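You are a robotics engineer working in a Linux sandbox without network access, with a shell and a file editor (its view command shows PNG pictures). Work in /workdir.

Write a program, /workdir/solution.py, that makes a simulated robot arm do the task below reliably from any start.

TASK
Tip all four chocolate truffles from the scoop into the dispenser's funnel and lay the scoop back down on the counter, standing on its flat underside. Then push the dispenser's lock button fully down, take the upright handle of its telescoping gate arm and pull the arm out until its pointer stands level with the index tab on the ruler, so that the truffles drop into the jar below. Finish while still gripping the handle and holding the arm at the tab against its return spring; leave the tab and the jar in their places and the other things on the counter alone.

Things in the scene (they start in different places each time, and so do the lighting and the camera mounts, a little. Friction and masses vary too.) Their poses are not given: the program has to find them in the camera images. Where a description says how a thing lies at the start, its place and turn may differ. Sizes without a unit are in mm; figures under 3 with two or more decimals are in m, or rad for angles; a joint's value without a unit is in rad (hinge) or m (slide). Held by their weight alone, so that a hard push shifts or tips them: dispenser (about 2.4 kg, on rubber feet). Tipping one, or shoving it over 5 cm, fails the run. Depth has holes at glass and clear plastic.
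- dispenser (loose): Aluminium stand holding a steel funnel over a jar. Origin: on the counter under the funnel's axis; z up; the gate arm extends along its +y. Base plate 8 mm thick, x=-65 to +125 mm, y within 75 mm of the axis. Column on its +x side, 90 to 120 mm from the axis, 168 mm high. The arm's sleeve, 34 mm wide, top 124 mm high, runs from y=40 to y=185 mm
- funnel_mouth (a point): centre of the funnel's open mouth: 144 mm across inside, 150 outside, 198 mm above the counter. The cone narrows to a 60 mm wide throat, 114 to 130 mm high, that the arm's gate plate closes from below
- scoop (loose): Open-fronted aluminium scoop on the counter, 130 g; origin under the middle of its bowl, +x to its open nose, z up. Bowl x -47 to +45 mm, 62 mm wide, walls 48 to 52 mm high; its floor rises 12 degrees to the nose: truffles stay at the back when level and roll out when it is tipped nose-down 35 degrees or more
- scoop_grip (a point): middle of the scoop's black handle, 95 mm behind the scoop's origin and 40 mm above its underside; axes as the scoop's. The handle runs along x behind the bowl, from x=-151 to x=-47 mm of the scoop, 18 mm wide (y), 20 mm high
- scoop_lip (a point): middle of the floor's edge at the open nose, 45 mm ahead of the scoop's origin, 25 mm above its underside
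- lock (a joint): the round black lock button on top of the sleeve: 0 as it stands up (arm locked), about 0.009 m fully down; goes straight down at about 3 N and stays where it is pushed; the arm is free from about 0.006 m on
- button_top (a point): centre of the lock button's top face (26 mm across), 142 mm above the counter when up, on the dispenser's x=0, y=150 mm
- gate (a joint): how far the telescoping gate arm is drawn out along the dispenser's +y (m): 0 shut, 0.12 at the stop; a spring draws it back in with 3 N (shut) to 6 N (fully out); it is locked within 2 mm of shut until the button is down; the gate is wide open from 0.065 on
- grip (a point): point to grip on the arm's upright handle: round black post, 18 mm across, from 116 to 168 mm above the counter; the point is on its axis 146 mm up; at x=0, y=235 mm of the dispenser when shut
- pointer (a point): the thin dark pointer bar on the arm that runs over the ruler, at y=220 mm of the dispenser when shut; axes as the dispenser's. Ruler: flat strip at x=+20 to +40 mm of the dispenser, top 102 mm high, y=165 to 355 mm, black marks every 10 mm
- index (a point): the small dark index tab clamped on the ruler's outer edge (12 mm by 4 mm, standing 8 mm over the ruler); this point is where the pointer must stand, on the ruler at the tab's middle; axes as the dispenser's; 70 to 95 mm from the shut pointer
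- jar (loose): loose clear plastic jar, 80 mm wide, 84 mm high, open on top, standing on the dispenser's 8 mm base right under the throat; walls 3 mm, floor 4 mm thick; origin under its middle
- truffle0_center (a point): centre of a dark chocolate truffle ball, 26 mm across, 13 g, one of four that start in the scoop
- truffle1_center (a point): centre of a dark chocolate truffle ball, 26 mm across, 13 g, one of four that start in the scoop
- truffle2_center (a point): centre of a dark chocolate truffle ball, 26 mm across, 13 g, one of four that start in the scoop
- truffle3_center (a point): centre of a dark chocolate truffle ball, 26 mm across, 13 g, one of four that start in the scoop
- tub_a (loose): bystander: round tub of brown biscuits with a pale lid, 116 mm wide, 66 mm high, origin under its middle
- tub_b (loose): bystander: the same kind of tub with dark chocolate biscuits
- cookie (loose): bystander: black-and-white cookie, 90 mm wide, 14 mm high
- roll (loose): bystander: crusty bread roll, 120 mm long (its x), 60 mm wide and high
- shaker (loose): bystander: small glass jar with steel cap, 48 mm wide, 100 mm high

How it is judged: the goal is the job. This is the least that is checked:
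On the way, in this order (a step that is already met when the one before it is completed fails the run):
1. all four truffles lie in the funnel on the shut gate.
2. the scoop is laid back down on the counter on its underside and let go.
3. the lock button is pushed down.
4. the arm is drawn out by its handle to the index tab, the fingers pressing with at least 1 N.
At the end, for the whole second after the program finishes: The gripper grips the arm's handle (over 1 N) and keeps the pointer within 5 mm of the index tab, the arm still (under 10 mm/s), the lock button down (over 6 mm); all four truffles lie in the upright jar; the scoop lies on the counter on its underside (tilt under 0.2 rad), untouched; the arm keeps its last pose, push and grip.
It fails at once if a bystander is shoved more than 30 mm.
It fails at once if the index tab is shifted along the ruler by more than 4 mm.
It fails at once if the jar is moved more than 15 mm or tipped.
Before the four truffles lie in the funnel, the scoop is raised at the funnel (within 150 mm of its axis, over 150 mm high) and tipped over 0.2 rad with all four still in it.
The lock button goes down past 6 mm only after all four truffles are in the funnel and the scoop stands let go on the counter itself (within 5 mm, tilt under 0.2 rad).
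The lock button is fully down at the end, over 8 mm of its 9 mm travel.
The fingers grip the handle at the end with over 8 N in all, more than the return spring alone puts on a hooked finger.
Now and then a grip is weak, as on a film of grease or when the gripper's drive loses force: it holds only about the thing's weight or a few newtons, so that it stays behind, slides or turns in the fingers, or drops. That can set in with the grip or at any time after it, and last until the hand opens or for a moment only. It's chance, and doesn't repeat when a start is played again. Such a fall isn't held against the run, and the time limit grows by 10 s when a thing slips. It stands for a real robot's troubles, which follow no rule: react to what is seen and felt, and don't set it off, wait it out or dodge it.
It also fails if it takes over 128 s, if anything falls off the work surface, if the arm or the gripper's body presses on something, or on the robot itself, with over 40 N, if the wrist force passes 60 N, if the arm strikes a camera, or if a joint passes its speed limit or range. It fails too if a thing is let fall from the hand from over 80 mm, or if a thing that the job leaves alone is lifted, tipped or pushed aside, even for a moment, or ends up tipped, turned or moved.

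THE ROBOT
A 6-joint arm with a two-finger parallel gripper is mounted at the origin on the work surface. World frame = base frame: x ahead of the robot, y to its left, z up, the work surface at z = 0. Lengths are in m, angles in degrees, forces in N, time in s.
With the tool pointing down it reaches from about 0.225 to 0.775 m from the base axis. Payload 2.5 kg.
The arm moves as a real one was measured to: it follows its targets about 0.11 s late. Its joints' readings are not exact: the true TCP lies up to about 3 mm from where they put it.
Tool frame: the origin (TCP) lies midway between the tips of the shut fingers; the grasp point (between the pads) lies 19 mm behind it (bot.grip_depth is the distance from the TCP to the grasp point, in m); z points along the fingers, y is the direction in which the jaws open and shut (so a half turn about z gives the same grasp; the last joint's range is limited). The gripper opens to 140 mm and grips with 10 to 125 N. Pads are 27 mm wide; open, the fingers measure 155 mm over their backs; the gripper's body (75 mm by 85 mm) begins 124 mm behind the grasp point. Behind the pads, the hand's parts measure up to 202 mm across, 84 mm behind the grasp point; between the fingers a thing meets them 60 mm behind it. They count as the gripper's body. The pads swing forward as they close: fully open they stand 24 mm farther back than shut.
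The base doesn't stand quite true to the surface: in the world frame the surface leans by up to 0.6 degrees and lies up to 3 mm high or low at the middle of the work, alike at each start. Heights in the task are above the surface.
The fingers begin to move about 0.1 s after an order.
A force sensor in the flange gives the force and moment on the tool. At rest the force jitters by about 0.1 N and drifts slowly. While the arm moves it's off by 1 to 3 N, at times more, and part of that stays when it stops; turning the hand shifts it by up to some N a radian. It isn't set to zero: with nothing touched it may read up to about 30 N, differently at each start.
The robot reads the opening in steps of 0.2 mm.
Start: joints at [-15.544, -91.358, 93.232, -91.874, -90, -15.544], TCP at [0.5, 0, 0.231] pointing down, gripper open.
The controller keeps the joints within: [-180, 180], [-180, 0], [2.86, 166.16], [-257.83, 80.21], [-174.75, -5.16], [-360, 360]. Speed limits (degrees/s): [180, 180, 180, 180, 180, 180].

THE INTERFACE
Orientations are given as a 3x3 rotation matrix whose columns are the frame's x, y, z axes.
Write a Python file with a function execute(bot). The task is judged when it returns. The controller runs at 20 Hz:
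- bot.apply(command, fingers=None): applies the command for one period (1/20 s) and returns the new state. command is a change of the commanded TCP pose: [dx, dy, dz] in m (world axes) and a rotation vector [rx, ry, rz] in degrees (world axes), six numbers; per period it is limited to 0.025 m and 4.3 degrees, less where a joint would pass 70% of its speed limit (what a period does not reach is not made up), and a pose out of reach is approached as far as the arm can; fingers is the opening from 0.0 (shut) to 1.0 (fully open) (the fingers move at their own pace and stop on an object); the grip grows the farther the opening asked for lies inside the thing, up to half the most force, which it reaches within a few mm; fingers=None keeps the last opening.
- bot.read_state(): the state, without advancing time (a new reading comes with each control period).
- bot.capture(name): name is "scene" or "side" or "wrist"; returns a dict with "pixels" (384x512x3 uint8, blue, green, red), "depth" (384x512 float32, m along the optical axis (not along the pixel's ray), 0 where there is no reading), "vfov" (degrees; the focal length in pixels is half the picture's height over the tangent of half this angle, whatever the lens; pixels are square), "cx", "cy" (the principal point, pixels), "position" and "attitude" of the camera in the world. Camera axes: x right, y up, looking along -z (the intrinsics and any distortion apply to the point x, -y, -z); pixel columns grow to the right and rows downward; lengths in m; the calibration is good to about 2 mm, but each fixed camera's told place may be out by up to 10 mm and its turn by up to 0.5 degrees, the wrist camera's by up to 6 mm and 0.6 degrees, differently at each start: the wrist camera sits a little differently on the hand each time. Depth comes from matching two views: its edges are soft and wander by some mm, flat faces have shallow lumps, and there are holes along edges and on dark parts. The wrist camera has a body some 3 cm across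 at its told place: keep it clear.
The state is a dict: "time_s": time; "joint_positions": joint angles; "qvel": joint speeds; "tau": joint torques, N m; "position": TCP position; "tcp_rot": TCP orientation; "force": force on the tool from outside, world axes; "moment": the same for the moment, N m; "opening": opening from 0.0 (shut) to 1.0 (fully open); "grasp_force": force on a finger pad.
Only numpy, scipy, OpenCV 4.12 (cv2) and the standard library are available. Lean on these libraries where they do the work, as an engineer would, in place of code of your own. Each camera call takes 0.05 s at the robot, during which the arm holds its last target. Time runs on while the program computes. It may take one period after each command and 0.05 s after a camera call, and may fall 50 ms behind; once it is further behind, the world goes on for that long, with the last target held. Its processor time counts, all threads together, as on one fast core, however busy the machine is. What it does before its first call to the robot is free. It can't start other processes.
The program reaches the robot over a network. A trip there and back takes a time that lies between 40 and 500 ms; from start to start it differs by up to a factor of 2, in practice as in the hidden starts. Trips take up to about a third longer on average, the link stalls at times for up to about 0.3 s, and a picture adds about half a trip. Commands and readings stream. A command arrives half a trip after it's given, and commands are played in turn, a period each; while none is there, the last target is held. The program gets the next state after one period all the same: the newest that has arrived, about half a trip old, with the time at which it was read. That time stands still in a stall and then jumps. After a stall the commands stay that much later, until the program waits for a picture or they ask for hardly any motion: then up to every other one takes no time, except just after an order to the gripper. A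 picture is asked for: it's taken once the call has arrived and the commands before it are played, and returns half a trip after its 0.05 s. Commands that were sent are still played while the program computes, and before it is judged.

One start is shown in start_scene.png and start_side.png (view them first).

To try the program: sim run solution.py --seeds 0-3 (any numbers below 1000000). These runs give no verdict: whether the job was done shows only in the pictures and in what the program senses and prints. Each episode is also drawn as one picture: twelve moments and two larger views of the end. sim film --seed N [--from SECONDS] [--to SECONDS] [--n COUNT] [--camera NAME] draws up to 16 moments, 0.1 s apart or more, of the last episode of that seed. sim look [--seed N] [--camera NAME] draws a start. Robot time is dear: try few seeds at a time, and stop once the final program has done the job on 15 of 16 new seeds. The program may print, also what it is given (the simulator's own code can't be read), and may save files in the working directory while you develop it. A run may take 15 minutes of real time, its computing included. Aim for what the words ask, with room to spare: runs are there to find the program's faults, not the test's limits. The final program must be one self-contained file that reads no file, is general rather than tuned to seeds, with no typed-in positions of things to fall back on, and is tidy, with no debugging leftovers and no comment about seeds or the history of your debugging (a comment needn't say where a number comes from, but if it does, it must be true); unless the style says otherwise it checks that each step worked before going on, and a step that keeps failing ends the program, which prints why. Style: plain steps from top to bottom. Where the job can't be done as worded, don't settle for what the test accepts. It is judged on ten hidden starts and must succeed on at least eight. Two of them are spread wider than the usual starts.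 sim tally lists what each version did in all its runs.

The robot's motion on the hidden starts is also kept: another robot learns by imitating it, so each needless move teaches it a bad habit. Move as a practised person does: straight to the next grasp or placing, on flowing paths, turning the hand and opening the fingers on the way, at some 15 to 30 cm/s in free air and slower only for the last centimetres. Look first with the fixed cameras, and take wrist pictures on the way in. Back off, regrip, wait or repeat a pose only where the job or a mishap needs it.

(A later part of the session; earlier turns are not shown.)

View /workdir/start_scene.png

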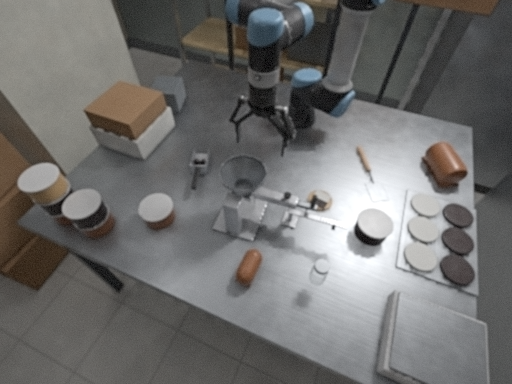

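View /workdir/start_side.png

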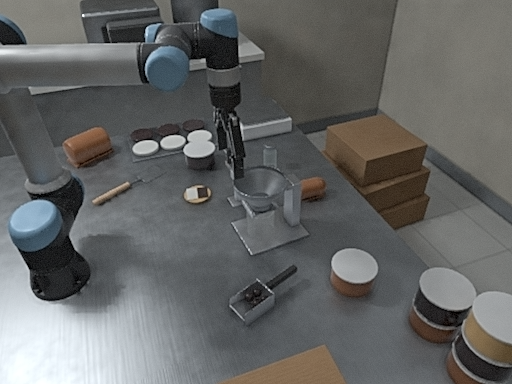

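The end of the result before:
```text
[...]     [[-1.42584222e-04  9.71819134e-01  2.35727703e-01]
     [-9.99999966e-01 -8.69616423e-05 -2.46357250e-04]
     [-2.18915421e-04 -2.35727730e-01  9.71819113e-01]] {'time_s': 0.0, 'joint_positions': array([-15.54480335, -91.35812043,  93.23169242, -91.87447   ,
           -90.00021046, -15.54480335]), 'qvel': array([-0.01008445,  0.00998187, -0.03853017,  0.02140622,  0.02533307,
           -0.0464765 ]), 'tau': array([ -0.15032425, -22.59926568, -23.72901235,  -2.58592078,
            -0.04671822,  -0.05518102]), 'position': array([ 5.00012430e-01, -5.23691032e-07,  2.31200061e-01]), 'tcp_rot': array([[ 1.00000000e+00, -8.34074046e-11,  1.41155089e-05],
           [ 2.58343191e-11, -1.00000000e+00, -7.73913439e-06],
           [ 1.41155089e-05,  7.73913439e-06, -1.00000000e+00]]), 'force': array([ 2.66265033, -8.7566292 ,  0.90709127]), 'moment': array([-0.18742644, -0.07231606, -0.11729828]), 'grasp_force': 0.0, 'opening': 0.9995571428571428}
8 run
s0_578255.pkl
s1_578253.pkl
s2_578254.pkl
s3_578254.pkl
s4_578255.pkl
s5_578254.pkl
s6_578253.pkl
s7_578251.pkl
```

```bash
cd /workdir; cat > viz.py <<'E'
import pickle,glob,numpy as np,cv2
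def cloud(c):
    d=c['depth'];h,w=d.shape;f=h/2/np.tan(np.radians(c['vfov'])/2)
    u,v=np.meshgrid(np.arange(w),np.arange(h))
    p=np.stack([(u-c['cx'])/f*d,-(v-c['cy'])/f*d,-d],-1)
    return p@np.array(c['attitude']).T+c['position']
def hmap(c,lo=-0.02,hi=0.22):
    P=cloud(c);im=cv2.applyColorMap(np.clip((P[...,2]-lo)/(hi-lo)*255,0,255).astype(np.uint8),cv2.COLORMAP_TURBO)
    im[c['depth']==0]=0;return im
def top(c,res=0.002,lo=-0.02,hi=0.22):
    P=cloud(c)[c['depth']>0];P=P[P[:,2]<0.22];P=P[np.argsort(P[:,2])]
    im=np.zeros((400,512,3),np.uint8)
    col=cv2.applyColorMap(np.clip((P[:,2]-lo)/(hi-lo)*255,0,255).astype(np.uint8)[:,None],cv2.COLORMAP_TURBO)[:,0]
    r=((0.95-P[:,0])/res).astype(int);q=((0.5-P[:,1])/res).astype(int)
    m=(r>=0)&(r<400)&(q>=0)&(q<512);im[r[m],q[m]]=col[m];return im
E
python3 -c "
from viz import *
for i,f in enumerate(sorted(glob.glob('data/s*'))):
    d=pickle.load(open(f,'rb'))
    N=['scene','side','wrist']
    cv2.imwrite(f'v{i}.png',np.vstack([np.hstack([d[n]['pixels'] for n in N]),np.hstack([hmap(d[n]) for n in N]),np.hstack([top(d[n]) for n in N])]))
print(d['gd'])
"
```

View /workdir/v0.png

View /workdir/v3.png

```text
0.0188
```

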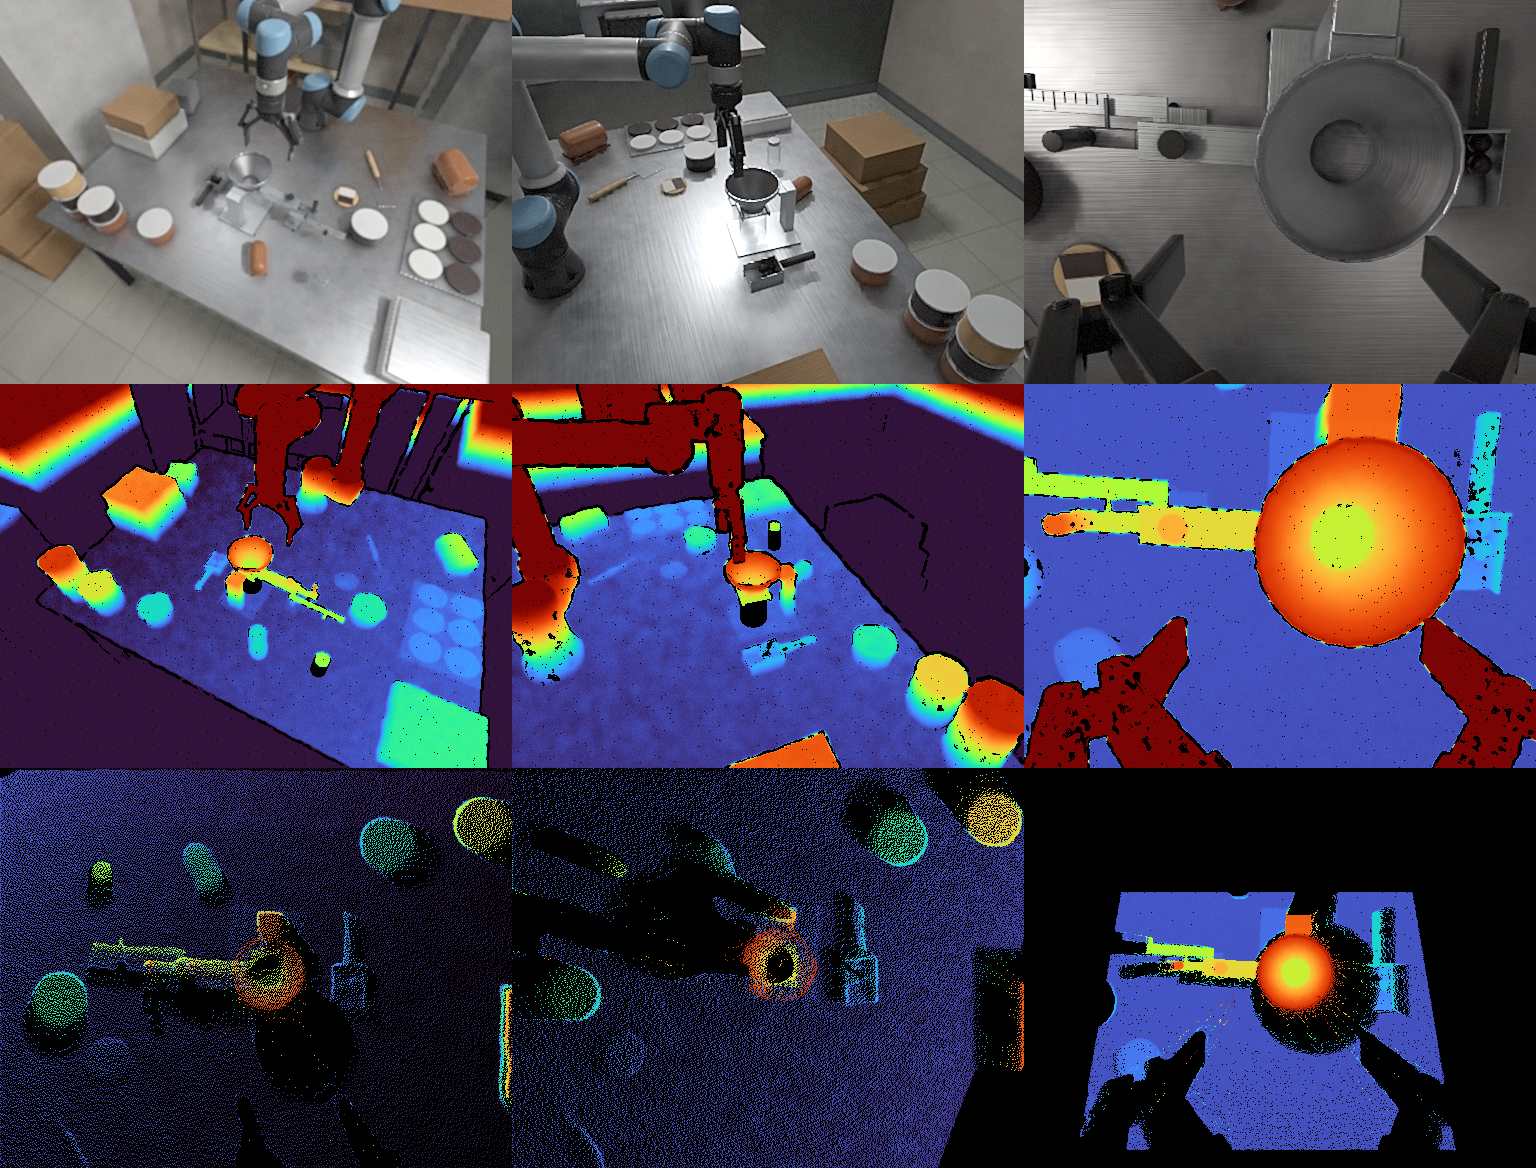

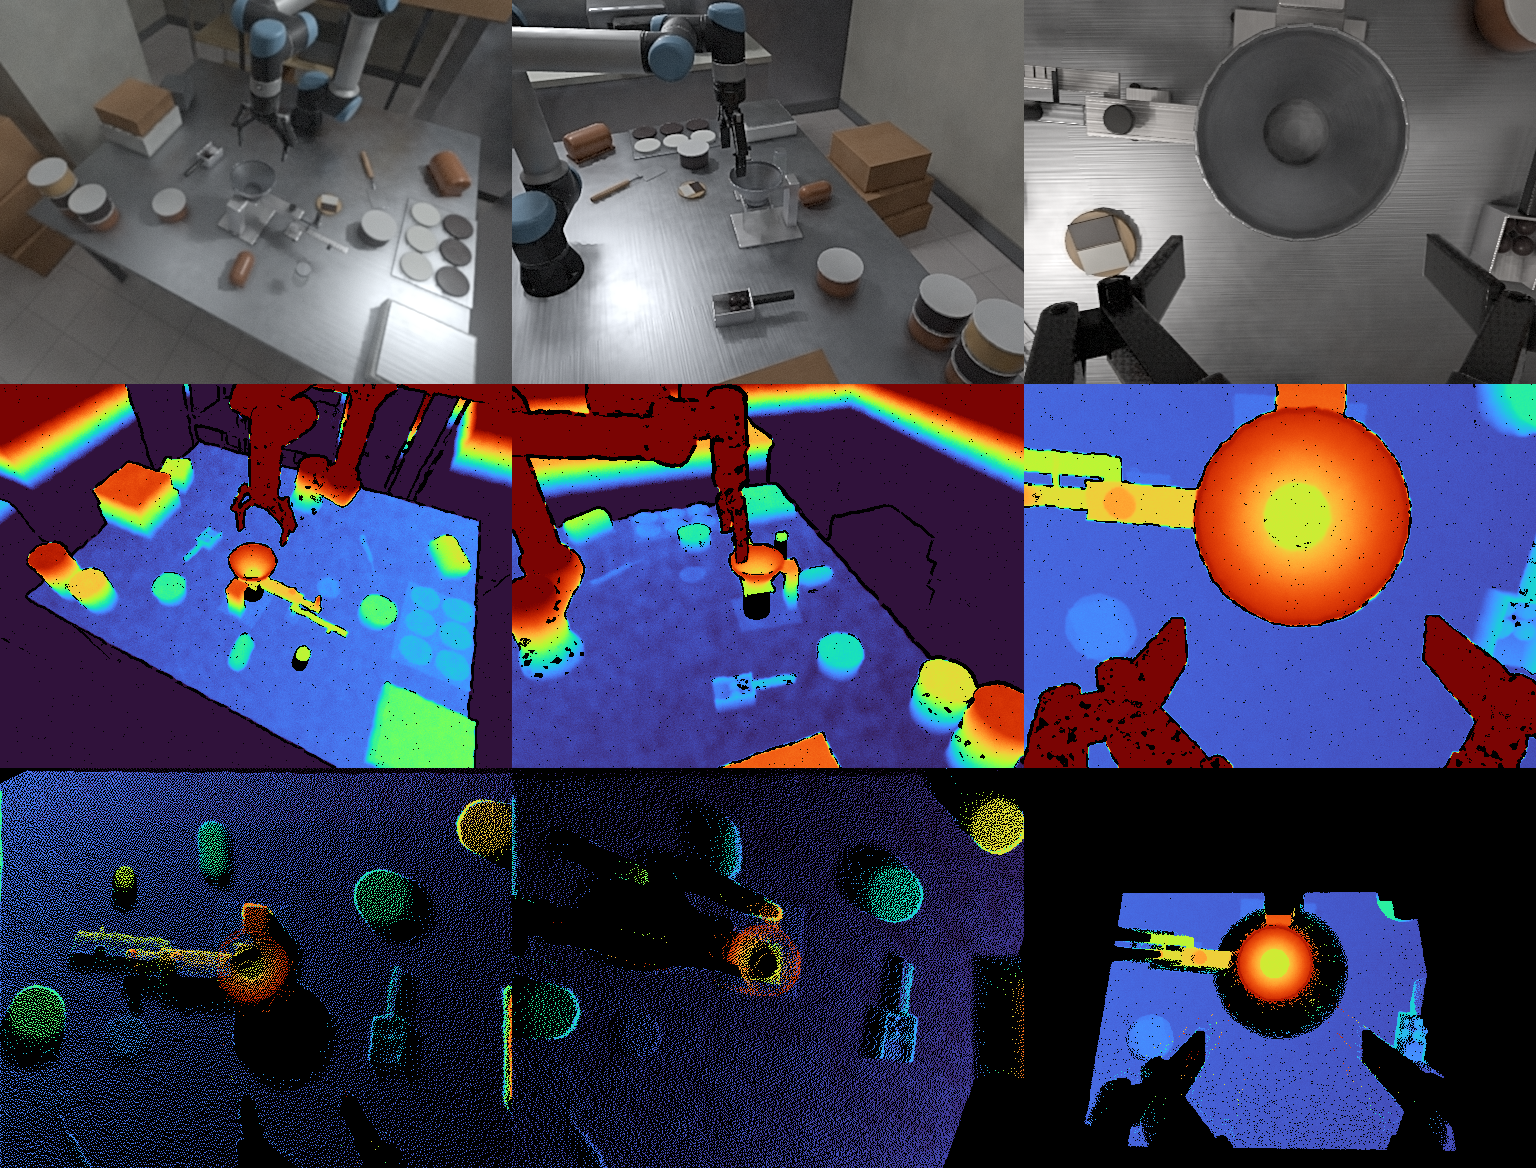

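```bash
cd /workdir; cat > t1.py <<'E'
from viz import *
np.set_printoptions(precision=4,suppress=True,linewidth=160)
ims=[]
for i,f in enumerate(sorted(glob.glob('data/s*'))):
    d=pickle.load(open(f,'rb'));s=d['state']
    for n in ['scene','side','wrist']:
        P=cloud(d[n])[d[n]['depth']>0]
        m=(np.abs(P[:,2])<0.03)&(np.hypot(P[:,0],P[:,1])<0.85)&(P[:,0]>0.2)
        Q=P[m];A=np.c_[Q[:,0]-0.5,Q[:,1],np.ones(len(Q))];k=np.ones(len(Q),bool)
        for t in [0.01,0.005,0.004,0.003]:
            c=np.linalg.lstsq(A[k],Q[k,2],rcond=None)[0];r=Q[:,2]-A@c;k=np.abs(r)<t
        print(i,n,np.degrees(c[:2]),c[2].round(4),r[k].std().round(4),k.mean().round(2),end=' | ')
    print()
    c=d['wrist'];T=(cloud(c)-s['position'])@s['tcp_rot']
    for sg in (1,-1):
        m=(c['depth']>0)&(T[...,2]<-0.01)&(T[...,2]>-0.085)&(sg*T[...,1]>0.05)&(np.abs(T[...,0])<0.03)
        Q=T[m]
        k=(Q[:,2]>-0.065)&(Q[:,2]<-0.035)
        print('   ',sg,len(Q),'x',np.percentile(Q[k,0],[1,50,99]),'y',np.percentile(Q[k,1]*sg,[5,30,50,95]),'z',np.percentile(Q[:,2],[95,99,99.8]))
    if i<4:
        m=(c['depth']>0)&(T[...,2]<0.01);Q=T[m]
        im=np.zeros((400,1000,3),np.uint8)
        for p in Q:
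            a,b=int(300+p[1]*2500),int(350+p[2]*2500)
            if 0<=a<600 and 0<=b<400: im[b,a]=255
            a=int((700 if p[1]>0 else 880)+p[0]*2500)
            if 0<=a<1000 and 0<=b<400: im[b,a]=(0,255,0)
        ims.append(im)
cv2.imwrite('m.png',np.vstack(ims[:3]))
E
python3 t1.py
```

View /workdir/m.png

```text
0 scene [0.0768 0.9375] -0.0071 0.0015 0.64 | 0 side [0.5814 0.6615] -0.0006 0.0015 0.73 | 0 wrist [0.2183 0.0771] 0.0017 0.0009 0.91 | 
    1 3325 x [-0.0217 -0.0013  0.0085] y [0.0705 0.071  0.0713 0.0763] z [-0.03   -0.0195 -0.0138]
    -1 2443 x [-0.0203 -0.      0.0092] y [0.0682 0.0687 0.069  0.0745] z [-0.0302 -0.0205 -0.0136]
1 scene [0.2295 0.3106] -0.0019 0.0015 0.65 | 1 side [0.2533 0.0011] -0.0088 0.0015 0.71 | 1 wrist [0.0429 0.5936] 0.0047 0.0009 0.91 | 
    1 3349 x [-0.0207  0.0026  0.0131] y [0.0699 0.0703 0.0705 0.0769] z [-0.0319 -0.0209 -0.0155]
    -1 2380 x [-0.0205  0.0036  0.013 ] y [0.0694 0.0697 0.0699 0.0767] z [-0.0327 -0.0228 -0.012 ]
2 scene [0.1768 0.7346] -0.0097 0.0015 0.65 | 2 side [-0.1043  0.3866] -0.0075 0.0015 0.73 | 2 wrist [0.0464 0.4636] 0.0026 0.0009 0.92 | 
    1 3172 x [-0.0189  0.0005  0.0107] y [0.0657 0.0662 0.0665 0.0716] z [-0.0311 -0.0212 -0.0127]
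    -1 2597 x [-0.0218  0.0008  0.0103] y [0.0737 0.0741 0.0743 0.0806] z [-0.0313 -0.0184 -0.0115]
3 scene [-0.2172  0.8191] 0.009 0.0015 0.73 | 3 side [-0.2028  0.7084] -0.0034 0.0015 0.72 | 3 wrist [0.0964 0.8104] 0.0044 0.0009 0.91 | 
    1 3351 x [-0.0229 -0.0006  0.0103] y [0.0713 0.0717 0.072  0.0778] z [-0.0313 -0.0226 -0.0134]
    -1 2309 x [-0.0222  0.0004  0.0097] y [0.0677 0.0681 0.0683 0.074 ] z [-0.0326 -0.0203 -0.0127]
4 scene [-0.1262  0.2973] 0.008 0.0015 0.71 | 4 side [0.2589 0.7293] 0.0045 0.0015 0.75 | 4 wrist [0.2149 0.3038] -0.0001 0.0009 0.9 | 
    1 3393 x [-0.0151  0.0058  0.0172] y [0.0713 0.0717 0.072  0.0773] z [-0.0286 -0.0213 -0.0161]
    -1 2360 x [-0.0139  0.0084  0.0178] y [0.0679 0.0683 0.0686 0.0755] z [-0.028  -0.0181 -0.0117]
5 scene [-0.1623  0.5172] 0.0102 0.0015 0.74 | 5 side [-0.0987  0.7141] 0.0005 0.0015 0.74 | 5 wrist [0.0171 0.4465] -0.0006 0.0009 0.89 | 
    1 3300 x [-0.0162  0.0049  0.0151] y [0.0694 0.0699 0.0701 0.0758] z [-0.0274 -0.0187 -0.0124]
    -1 2354 x [-0.016   0.0043  0.0142] y [0.0692 0.0697 0.0699 0.0774] z [-0.0265 -0.0153 -0.0116]
6 scene [0.3341 0.5411] 0.0017 0.0015 0.66 | 6 side [0.5286 0.4424] 0.0044 0.0015 0.73 | 6 wrist [0.0299 0.5122] 0.0052 0.0009 0.9 | 
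    1 3244 x [-0.0164  0.0015  0.0127] y [0.0716 0.0721 0.0723 0.077 ] z [-0.0334 -0.0215 -0.0143]
    -1 2306 x [-0.0174  0.0024  0.012 ] y [0.068  0.0683 0.0685 0.0773] z [-0.0344 -0.0225 -0.0161]
7 scene [-0.16    0.6084] 0.0007 0.0015 0.67 | 7 side [0.1854 0.4563] -0.0033 0.0015 0.71 | 7 wrist [-0.1401  0.2094] 0.0036 0.0009 0.95 | 
    1 3237 x [-0.0191  0.0025  0.0131] y [0.0682 0.0686 0.0688 0.0749] z [-0.032  -0.0229 -0.0145]
    -1 2495 x [-0.0189  0.0018  0.0121] y [0.071  0.0714 0.0716 0.0783] z [-0.0325 -0.0213 -0.0119]
```

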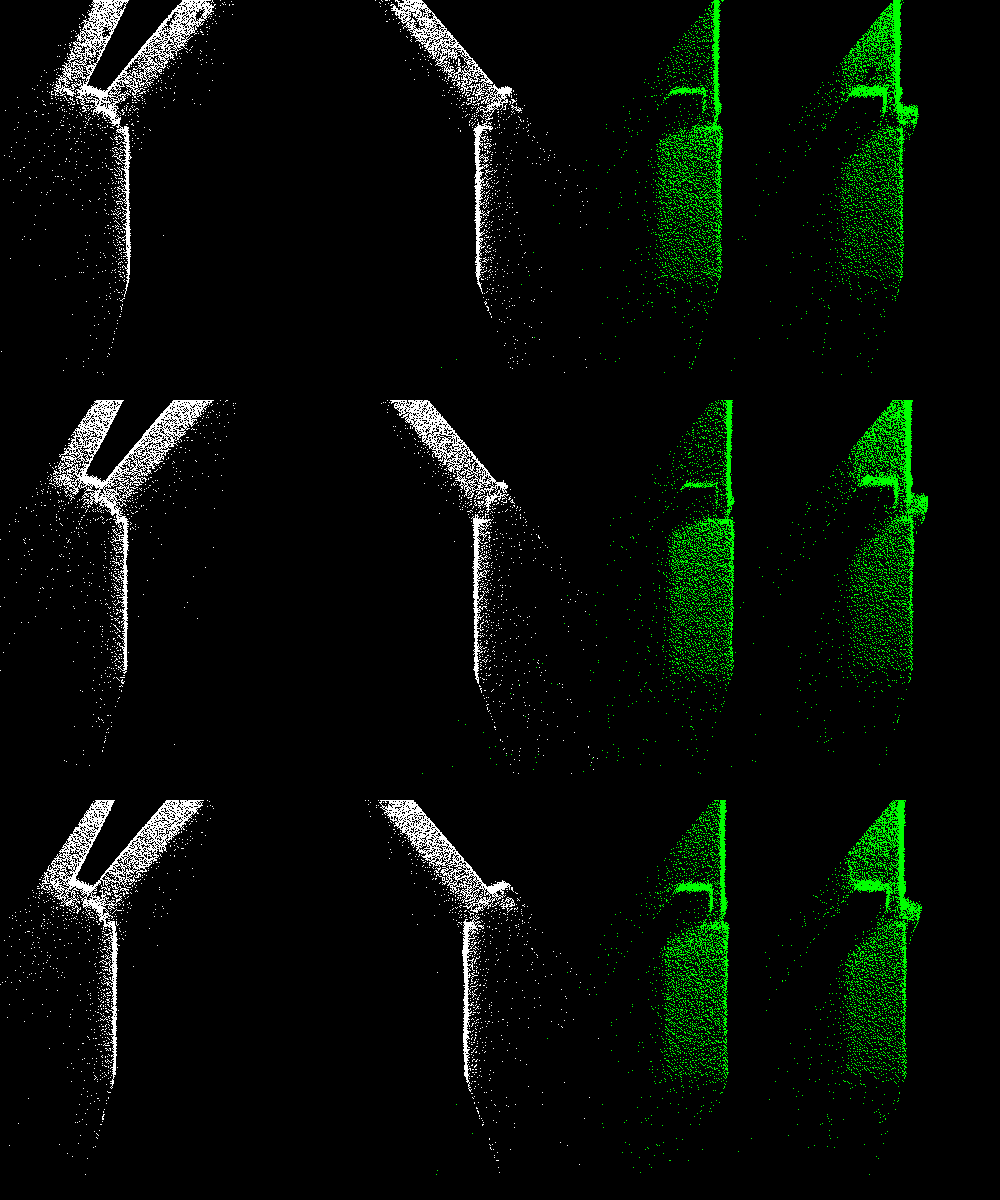

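```bash
cd /workdir; cat > perc.py <<'E'
import cv2
import numpy as np
from scipy import ndimage
from scipy.optimize import least_squares
from scipy.spatial.transform import Rotation, Slerp

UP = np.array([0.0, 0.0, 1.0])


class Stop(Exception):
    """A step has failed for good."""


def turn(axis, degrees):
    return Rotation.from_euler(axis, degrees, degrees=True).as_matrix()


class Frame:
    """A rigid pose: origin and 3x3 axes."""

    def __init__(self, origin, axes):
        self.origin, self.axes = np.asarray(origin, float), axes

    def at(self, x, y, z):
        return self.origin + self.axes @ (x, y, z)

    def local(self, points):
        return (points - self.origin) @ self.axes

    def moved(self, x, y, yaw):
        return Frame(self.at(x, y, 0), self.axes @ turn("z", yaw))

    @property
    def yaw(self):
        return np.degrees(np.arctan2(self.axes[1, 0], self.axes[0, 0]))


class View:
    """One picture: its points in the world and the counter's plane among them."""

    def __init__(self, shot, shift=0.0):
        self.pixels, self.depth = shot["pixels"], shot["depth"]
        self.camera = Frame(shot["position"] + shift, np.asarray(shot["attitude"]))
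        self.focal = self.depth.shape[0] / 2 / np.tan(np.radians(shot["vfov"]) / 2)
        self.centre = shot["cx"], shot["cy"]
        row, col = np.nonzero(self.depth)
        rays = np.c_[(col - shot["cx"]) / self.focal, (shot["cy"] - row) / self.focal, -np.ones(len(row))]
        self.points = (rays * self.depth[row, col, None]) @ self.camera.axes.T + self.camera.origin
        self.colours = self.pixels[row, col]

    def counter(self):
        p = self.points[::11]
        p = p[(abs(p[:, 2]) < 0.03) & (p[:, 0] > 0.15) & (np.hypot(p[:, 0], p[:, 1]) < 0.9)]
        terms = np.c_[p[:, :2], np.ones(len(p))]
        plane = np.array([0, 0, np.median(p[:, 2])])
        for band in (0.012, 0.006, 0.004, 0.003, 0.003):
            near = abs(p[:, 2] - terms @ plane) < band
            plane = np.linalg.lstsq(terms[near], p[near, 2], rcond=None)[0]
        return Frame((0, 0, plane[2]), Rotation.from_rotvec((plane[1], -plane[0], 0)).as_matrix())


def box(p, x, y, z):
    """Distance of points from a solid box given by its ranges."""
    low, high = np.transpose((x, y, z))
    return np.linalg.norm(p - np.clip(p, low, high), axis=1)


def post(p, y, radius, z):
    """Distance of points from a solid upright cylinder."""
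    return np.hypot(np.maximum(np.hypot(p[:, 0], p[:, 1] - y) - radius, 0), p[:, 2] - np.clip(p[:, 2], *z))


def off_funnel(p):
    rz = np.c_[np.hypot(p[:, 0], p[:, 1]), p[:, 2]] - (0.030, 0.130)
    wall = np.array([0.042, 0.068])
    return np.linalg.norm(rz - np.clip(rz @ wall / (wall @ wall), 0, 1)[:, None] * wall, axis=1)


def off_gate_arm(p):
    return np.minimum.reduce([
        box(p, (-0.017, 0.017), (0.040, 0.185), (0.104, 0.124)),
        box(p, (0.020, 0.040), (0.165, 0.355), (0.098, 0.102)),
        post(p, 0.150, 0.013, (0.124, 0.142)),
        post(p, 0.235, 0.009, (0.116, 0.168))])


def off_dispenser(p):
    return np.minimum(off_funnel(p), off_gate_arm(p))


def off_scoop(p):
    mirrored = np.c_[p[:, 0], abs(p[:, 1]), p[:, 2]]
    floor = p - np.outer((p[:, 0] - 0.045) * np.tan(np.radians(12)), UP)
    return np.minimum.reduce([
        box(p, (-0.151, -0.047), (-0.009, 0.009), (0.030, 0.050)),
        box(mirrored, (-0.047, 0.045), (0.029, 0.031), (0, 0.050)),
        box(p, (-0.047, -0.045), (-0.031, 0.031), (0, 0.050)),
        box(floor, (-0.047, 0.045), (-0.031, 0.031), (0.023, 0.025)),
        box(p, (-0.045, 0.005), (-0.027, 0.027), (0.010, 0.040))])


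def thin(points, most):
    return points[::max(1, len(points) // most)]


def fit(frame, points, distance, noise):
    """Slide and turn a frame on the counter until the points lie on its model."""
    local = frame.local(points)

    def misfit(v):
        return distance((local - (v[0], v[1], 0)) @ turn("z", v[2]))

    found = least_squares(misfit, np.zeros(3), loss="cauchy", f_scale=noise, x_scale=(0.01, 0.01, 4),
                          ftol=1e-4, max_nfev=25)
    return frame.moved(*found.x), np.mean(found.fun < 2 * noise)


CELL = 0.004
CORNER = np.array([0.0, -0.8])
CELLS = (250, 400)


def floor_map(points):
    """Which cells of the counter have one of the points over them."""
    cells = np.histogram2d(*((points[:, :2] - CORNER) / CELL).T, bins=CELLS, range=[(0, n) for n in CELLS])[0]
    return (cells > 0).astype(np.float32)


def find_dispenser(points):
    """Rough pose from levelled points: the funnel's ring gives the axis, the gate arm the turn."""
    radius = np.hypot(*np.mgrid[-24:25, -24:25]) * CELL
    votes = 0
    for height in np.arange(0.150, 0.195, 0.010):
        ring = 0.030 + (height - 0.130) * 42 / 68
        kernel = (abs(radius - ring) < 0.007) - 1.0 * (radius < ring - 0.014) - 1.0 * (radius > ring + 0.016)
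        votes = votes + cv2.filter2D(floor_map(points[abs(points[:, 2] - height) < 0.005]), -1, kernel)
    axis = CORNER + (np.array(np.unravel_index(np.argmax(votes), CELLS)) + 0.5) * CELL
    span = np.linalg.norm(points[:, :2] - axis, axis=1)
    near = (span < 0.37) & (points[:, 2] > 0.09) & (points[:, 2] < 0.2)
    arm = thin(points[near & (span > 0.09)], 400)
    frame = max((Frame((*axis, 0), turn("z", yaw)) for yaw in range(0, 360, 3)),
                key=lambda f: np.sum(off_gate_arm(f.local(arm)) < 0.012))
    own = points[near][off_dispenser(frame.local(points[near])) < 0.02]
    frame, share = fit(frame, thin(own, 700), off_dispenser, 0.004)
    return frame, share, votes.max(), np.sum(off_gate_arm(frame.local(arm)) < 0.008)


def find_scoop(points, dispenser):
    """Rough pose from levelled points: the heap of the scoop's size that fits its shape best."""
    p = points[points[:, 2] > 0.016]
    q = dispenser.local(p)
    p = p[(box(q, (-0.08, 0.135), (-0.08, 0.08), (0, 0.3)) > 0) & (p[:, 2] < 0.09)]
    heaps, count = ndimage.label(cv2.dilate(floor_map(p), np.ones((2, 2))), np.ones((3, 3)))
    heap_of = heaps[tuple(((p[:, :2] - CORNER) / CELL).astype(int).T)]
    found = []
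    for heap in np.nonzero(np.bincount(heap_of) > 150)[0]:
        own = p[heap_of == heap]
        middle, size, angle = cv2.minAreaRect(own[:, :2].astype(np.float32))
        if not (0.16 < max(size) < 0.25 and 0.045 < min(size) < 0.11):
            continue
        _, _, axes = np.linalg.svd(own[:, :2] - own[:, :2].mean(axis=0), full_matrices=False)
        for way in (axes[0], -axes[0]):
            guess = Frame((*(middle + 0.053 * way), 0), turn("z", np.degrees(np.arctan2(way[1], way[0]))))
            found.append(fit(guess, thin(own, 300), off_scoop, 0.003))
    return found


def survey(views):
    clouds = [view.counter().local(view.points) for view in views]
    points = np.vstack(clouds)
    reach = np.hypot(points[:, 0], points[:, 1])
    return points[(points[:, 2] > 0.008) & (points[:, 2] < 0.21) & (points[:, 0] > 0.1) & (reach > 0.2) & (abs(points[:,1])<0.79)&(reach < 0.95)]
E
cat > t2.py <<'E'
from perc import *
import pickle,glob,time
np.set_printoptions(precision=4,suppress=True,linewidth=160)
for i,f in enumerate(sorted(glob.glob('data/s*'))):
    d=pickle.load(open(f,'rb'));s=d['state']
    for N in (['scene'],['side'],['scene','side']):
        t=time.time()
        P=survey([View(d[n]) for n in N]);t1=time.time()
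        D,*q=find_dispenser(P);t2=time.time()
        S=find_scoop(P,D)
        print(i,N,D.origin[:2],round(D.yaw,1),np.array(q),[(f.origin[:2],int(f.yaw),float(round(k,2))) for f,k in S],np.diff([t,t1,t2,time.time()]))
    v=View(d['wrist']);c=v.counter();P=thin(v.points,20000)
    G=c.moved(*D.origin[:2],D.yaw)
    own=P[off_dispenser(G.local(P))<0.02]
    G,k=fit(G,thin(own,1500),off_dispenser,0.002);print('   wrist',G.origin,G.yaw,k)
E
python3 t2.py
```

```text
0 ['scene'] [ 0.5383 -0.0336] -4.4 [  0.8655 436.     336.    ] [(array([ 0.5935, -0.1758]), 21, 0.45), (array([ 0.5108, -0.1966]), 179, 0.91), (array([0.6843, 0.5826]), 140, 0.08), (array([0.7518, 0.5071]), -60, 0.09)] [0.1285 0.082  0.1191]
0 ['side'] [ 0.5577 -0.0306] -102.6 [  0.8222 482.      96.    ] [(array([0.3185, 0.5795]), -89, 0.51), (array([0.3166, 0.6547]), 88, 0.43), (array([0.4244, 0.591 ]), -80, 0.56), (array([0.4249, 0.6516]), 90, 0.43), (array([ 0.5239, -0.1982]), -178, 0.94), (array([ 0.6295, -0.1769]), 19, 0.43), (array([0.5317, 0.583 ]), -94, 0.53), (array([0.5344, 0.6567]), 86, 0.47)] [0.0416 0.1083 0.2125]
0 ['scene', 'side'] [ 0.5491 -0.0327] -1.6 [  0.6654 386.     214.    ] [(array([ 0.5588, -0.1865]), 26, 0.52), (array([ 0.5207, -0.1979]), -178, 0.89), (array([0.7929, 0.1173]), 32, 0.34), (array([0.7197, 0.0689]), -149, 0.37)] [0.0752 0.0796 0.0851]
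   wrist [ 0.5414 -0.0446  0.0018] -3.7458231262503547 0.6978092783505154
1 ['scene'] [ 0.4652 -0.1519] 7.3 [  0.8688 309.     265.    ] [(array([ 0.5514, -0.2848]), 22, 0.51), (array([ 0.467 , -0.3048]), -178, 0.91), (array([0.7098, 0.5502]), 144, 0.1), (array([0.7538, 0.4994]), -63, 0.09)] [0.0404 0.0831 0.0684]
1 ['side'] [ 0.4703 -0.1476] 7.6 [  0.837 511.    263.   ] [(array([0.3161, 0.5789]), -84, 0.48), (array([0.3168, 0.6544]), 95, 0.47), (array([ 0.4688, -0.3028]), -179, 0.92), (array([ 0.5539, -0.2804]), 4, 0.43)] [0.0367 0.0849 0.0676]
1 ['scene', 'side'] [ 0.4685 -0.1489] 7.9 [  0.8324 600.     199.    ] [(array([0.7165, 0.5439]), 146, 0.18), (array([0.7582, 0.498 ]), -61, 0.14)] [0.0642 0.0824 0.0445]
   wrist [ 0.4654 -0.1497  0.0031] 8.414254505663822 0.7585059171597633
2 ['scene'] [0.4475 0.0086] 15.3 [  0.8723 343.     294.    ] [(array([ 0.605 , -0.2546]), 12, 0.52), (array([ 0.5326, -0.2585]), 168, 0.9), (array([0.7061, 0.5522]), 145, 0.09), (array([0.7584, 0.4946]), -61, 0.09)] [0.0262 0.0803 0.083 ]
2 ['side'] [0.4514 0.0085] 16.0 [  0.8025 537.     196.    ] [(array([0.3137, 0.5636]), -91, 0.55), (array([0.3142, 0.6475]), 91, 0.48), (array([0.4229, 0.5686]), -95, 0.46), (array([0.426 , 0.6494]), 88, 0.42), (array([ 0.5352, -0.262 ]), 169, 0.92), (array([ 0.6249, -0.2554]), -6, 0.44), (array([0.5336, 0.5838]), -96, 0.52), (array([0.5346, 0.6482]), 82, 0.43)] [0.0308 0.0872 0.1596]
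2 ['scene', 'side'] [0.4495 0.0082] 15.6 [  0.8511 701.     203.    ] [] [0.0642 0.0747 0.0093]
   wrist [0.4418 0.0146 0.0027] 15.814389488026919 0.671267252195734
3 ['scene'] [ 0.553  -0.0005] -6.2 [  0.8795 435.     239.    ] [(array([ 0.485 , -0.3022]), -22, 0.46), (array([ 0.4031, -0.2729]), 172, 0.91), (array([0.6809, 0.5884]), 137, 0.07), (array([0.743 , 0.5109]), -64, 0.05)] [0.0262 0.0759 0.0887]
3 ['side'] [0.5624 0.0015] -103.3 [  0.785 390.     96.   ] [(array([0.3049, 0.5645]), -88, 0.47), (array([0.3054, 0.6587]), 87, 0.41), (array([ 0.4098, -0.274 ]), 172, 0.91), (array([ 0.5017, -0.2628]), -4, 0.46), (array([0.4125, 0.5918]), -85, 0.53), (array([0.4135, 0.6362]), 88, 0.54), (array([0.5267, 0.5747]), -84, 0.44), (array([0.5222, 0.6493]), 94, 0.53), (array([0.7057, 0.0419]), -172, 0.67), (array([0.821 , 0.0842]), 23, 0.56)] [0.0402 0.0722 0.2251]
3 ['scene', 'side'] [0.5568 0.0009] -4.9 [  0.81 557.   171.  ] [(array([0.5261, 0.6829]), 90, 0.45), (array([0.528 , 0.5725]), -91, 0.45), (array([0.8352, 0.075 ]), 12, 0.42), (array([0.7439, 0.0593]), -169, 0.39)] [0.0552 0.0798 0.0711]
   wrist [0.5594 0.0001 0.0045] -4.478416903751379 0.6619446233097231
4 ['scene'] [0.4941 0.0051] 0.3 [  0.8783 393.     326.    ] [(array([ 0.5448, -0.1433]), 27, 0.52), (array([ 0.4944, -0.1628]), -176, 0.94), (array([0.4729, 0.2871]), 102, 0.28), (array([0.4786, 0.2162]), -100, 0.3), (array([0.7058, 0.5535]), 141, 0.06), (array([0.7501, 0.5021]), -62, 0.09)] [0.0409 0.0765 0.1258]
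4 ['side'] [0.4873 0.0131] -0.1 [  0.8204 433.     157.    ] [(array([0.3006, 0.5716]), -94, 0.56), (array([0.3059, 0.6659]), 87, 0.47), (array([ 0.4851, -0.1593]), -175, 0.91), (array([ 0.5731, -0.1312]), 6, 0.44)] [0.0269 0.0773 0.0492]
4 ['scene', 'side'] [0.4919 0.0085] -0.2 [  0.8143 611.     198.    ] [(array([ 0.5337, -0.144 ]), 29, 0.54), (array([ 0.4883, -0.1598]), -176, 0.89), (array([0.4723, 0.2868]), 102, 0.25), (array([0.4705, 0.161 ]), -99, 0.29)] [0.0634 0.0798 0.0866]
   wrist [ 0.4948  0.0095 -0.0001] 0.47209941849986886 0.694129763130793
5 ['scene'] [0.4896 0.0139] -4.3 [  0.8744 409.     215.    ] [(array([ 0.5368, -0.1549]), 23, 0.56), (array([ 0.489, -0.17 ]), 177, 0.93), (array([0.7096, 0.5463]), 147, 0.08), (array([0.7515, 0.5022]), -63, 0.08)] [0.0261 0.0797 0.0976]
5 ['side'] [0.4901 0.0112] -3.2 [  0.8047 320.     111.    ] [(array([0.4805, 0.359 ]), -49, 0.3), (array([0.4544, 0.3953]), 116, 0.32), (array([ 0.4862, -0.175 ]), 178, 0.9), (array([ 0.5761, -0.1552]), 1, 0.49)] [0.0348 0.0723 0.0965]
5 ['scene', 'side'] [0.49   0.0126] -4.1 [  0.8375 577.     199.    ] [(array([ 0.5816, -0.1551]), 1, 0.44), (array([ 0.4869, -0.1732]), 178, 0.91)] [0.0663 0.0769 0.0269]
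   wrist [ 0.4938  0.014  -0.0006] -3.511210507209772 0.665799062988027
6 ['scene'] [ 0.5945 -0.1382] 2.5 [  0.8673 461.     328.    ] [(array([0.4266, 0.6823]), -1, 0.47), (array([0.3172, 0.6855]), 177, 0.41), (array([0.4241, 0.5739]), 1, 0.48), (array([0.3145, 0.5721]), -178, 0.41), (array([ 0.5355, -0.3686]), -17, 0.69), (array([ 0.4368, -0.3304]), 170, 0.85), (array([0.5377, 0.6854]), 87, 0.47), (array([0.5324, 0.5729]), -93, 0.41), (array([0.5723, 0.1268]), 102, 0.26), (array([0.57  , 0.0458]), -100, 0.4), (array([0.7056, 0.5513]), 146, 0.1), (array([0.7569, 0.5004]), -62, 0.09)] [0.0504 0.0741 0.1352]
6 ['side'] [ 0.5969 -0.1305] 2.8 [  0.8471 535.     232.    ] [(array([0.3146, 0.5775]), -81, 0.64), (array([0.3194, 0.5927]), 72, 0.61), (array([0.4223, 0.5744]), -87, 0.49), (array([0.4236, 0.6692]), 86, 0.42), (array([ 0.532, -0.317]), -13, 0.47), (array([ 0.4427, -0.3127]), 162, 0.92)] [0.0288 0.0766 0.1151]
6 ['scene', 'side'] [ 0.5957 -0.1334] 2.8 [  0.8609 682.     214.    ] [(array([0.718 , 0.5372]), 151, 0.2), (array([0.7619, 0.4908]), -61, 0.15)] [0.0607 0.0989 0.0327]
   wrist [ 0.5895 -0.1361  0.004 ] 3.0974121408567754 0.8182275931520645
7 ['scene'] [0.5842 0.0004] -1.6 [  0.8747 453.     271.    ] [(array([0.4173, 0.6871]), 0, 0.47), (array([0.3052, 0.6879]), -178, 0.4), (array([0.412 , 0.5808]), 1, 0.47), (array([0.3073, 0.5782]), -179, 0.42), (array([ 0.5157, -0.3657]), -28, 0.51), (array([ 0.442 , -0.3049]), 154, 0.9), (array([0.5261, 0.6899]), 91, 0.46), (array([0.5255, 0.5863]), -90, 0.42), (array([0.5908, 0.3186]), 91, 0.25), (array([0.5757, 0.2093]), -95, 0.32), (array([0.6806, 0.588 ]), 138, 0.08), (array([0.7572, 0.4996]), -60, 0.1)] [0.0238 0.0732 0.1232]
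7 ['side'] [0.5929 0.0079] -97.4 [  0.7892 440.      76.    ] [(array([ 0.5459, -0.3226]), -21, 0.46), (array([ 0.4491, -0.3034]), 155, 0.92)] [0.0278 0.0648 0.0212]
7 ['scene', 'side'] [0.588  0.0041] -0.5 [  0.8081 567.     200.    ] [] [0.0606 0.0693 0.009 ]
   wrist [ 0.5934 -0.0011  0.0034] 0.2819031823290794 0.6909564085881588
```

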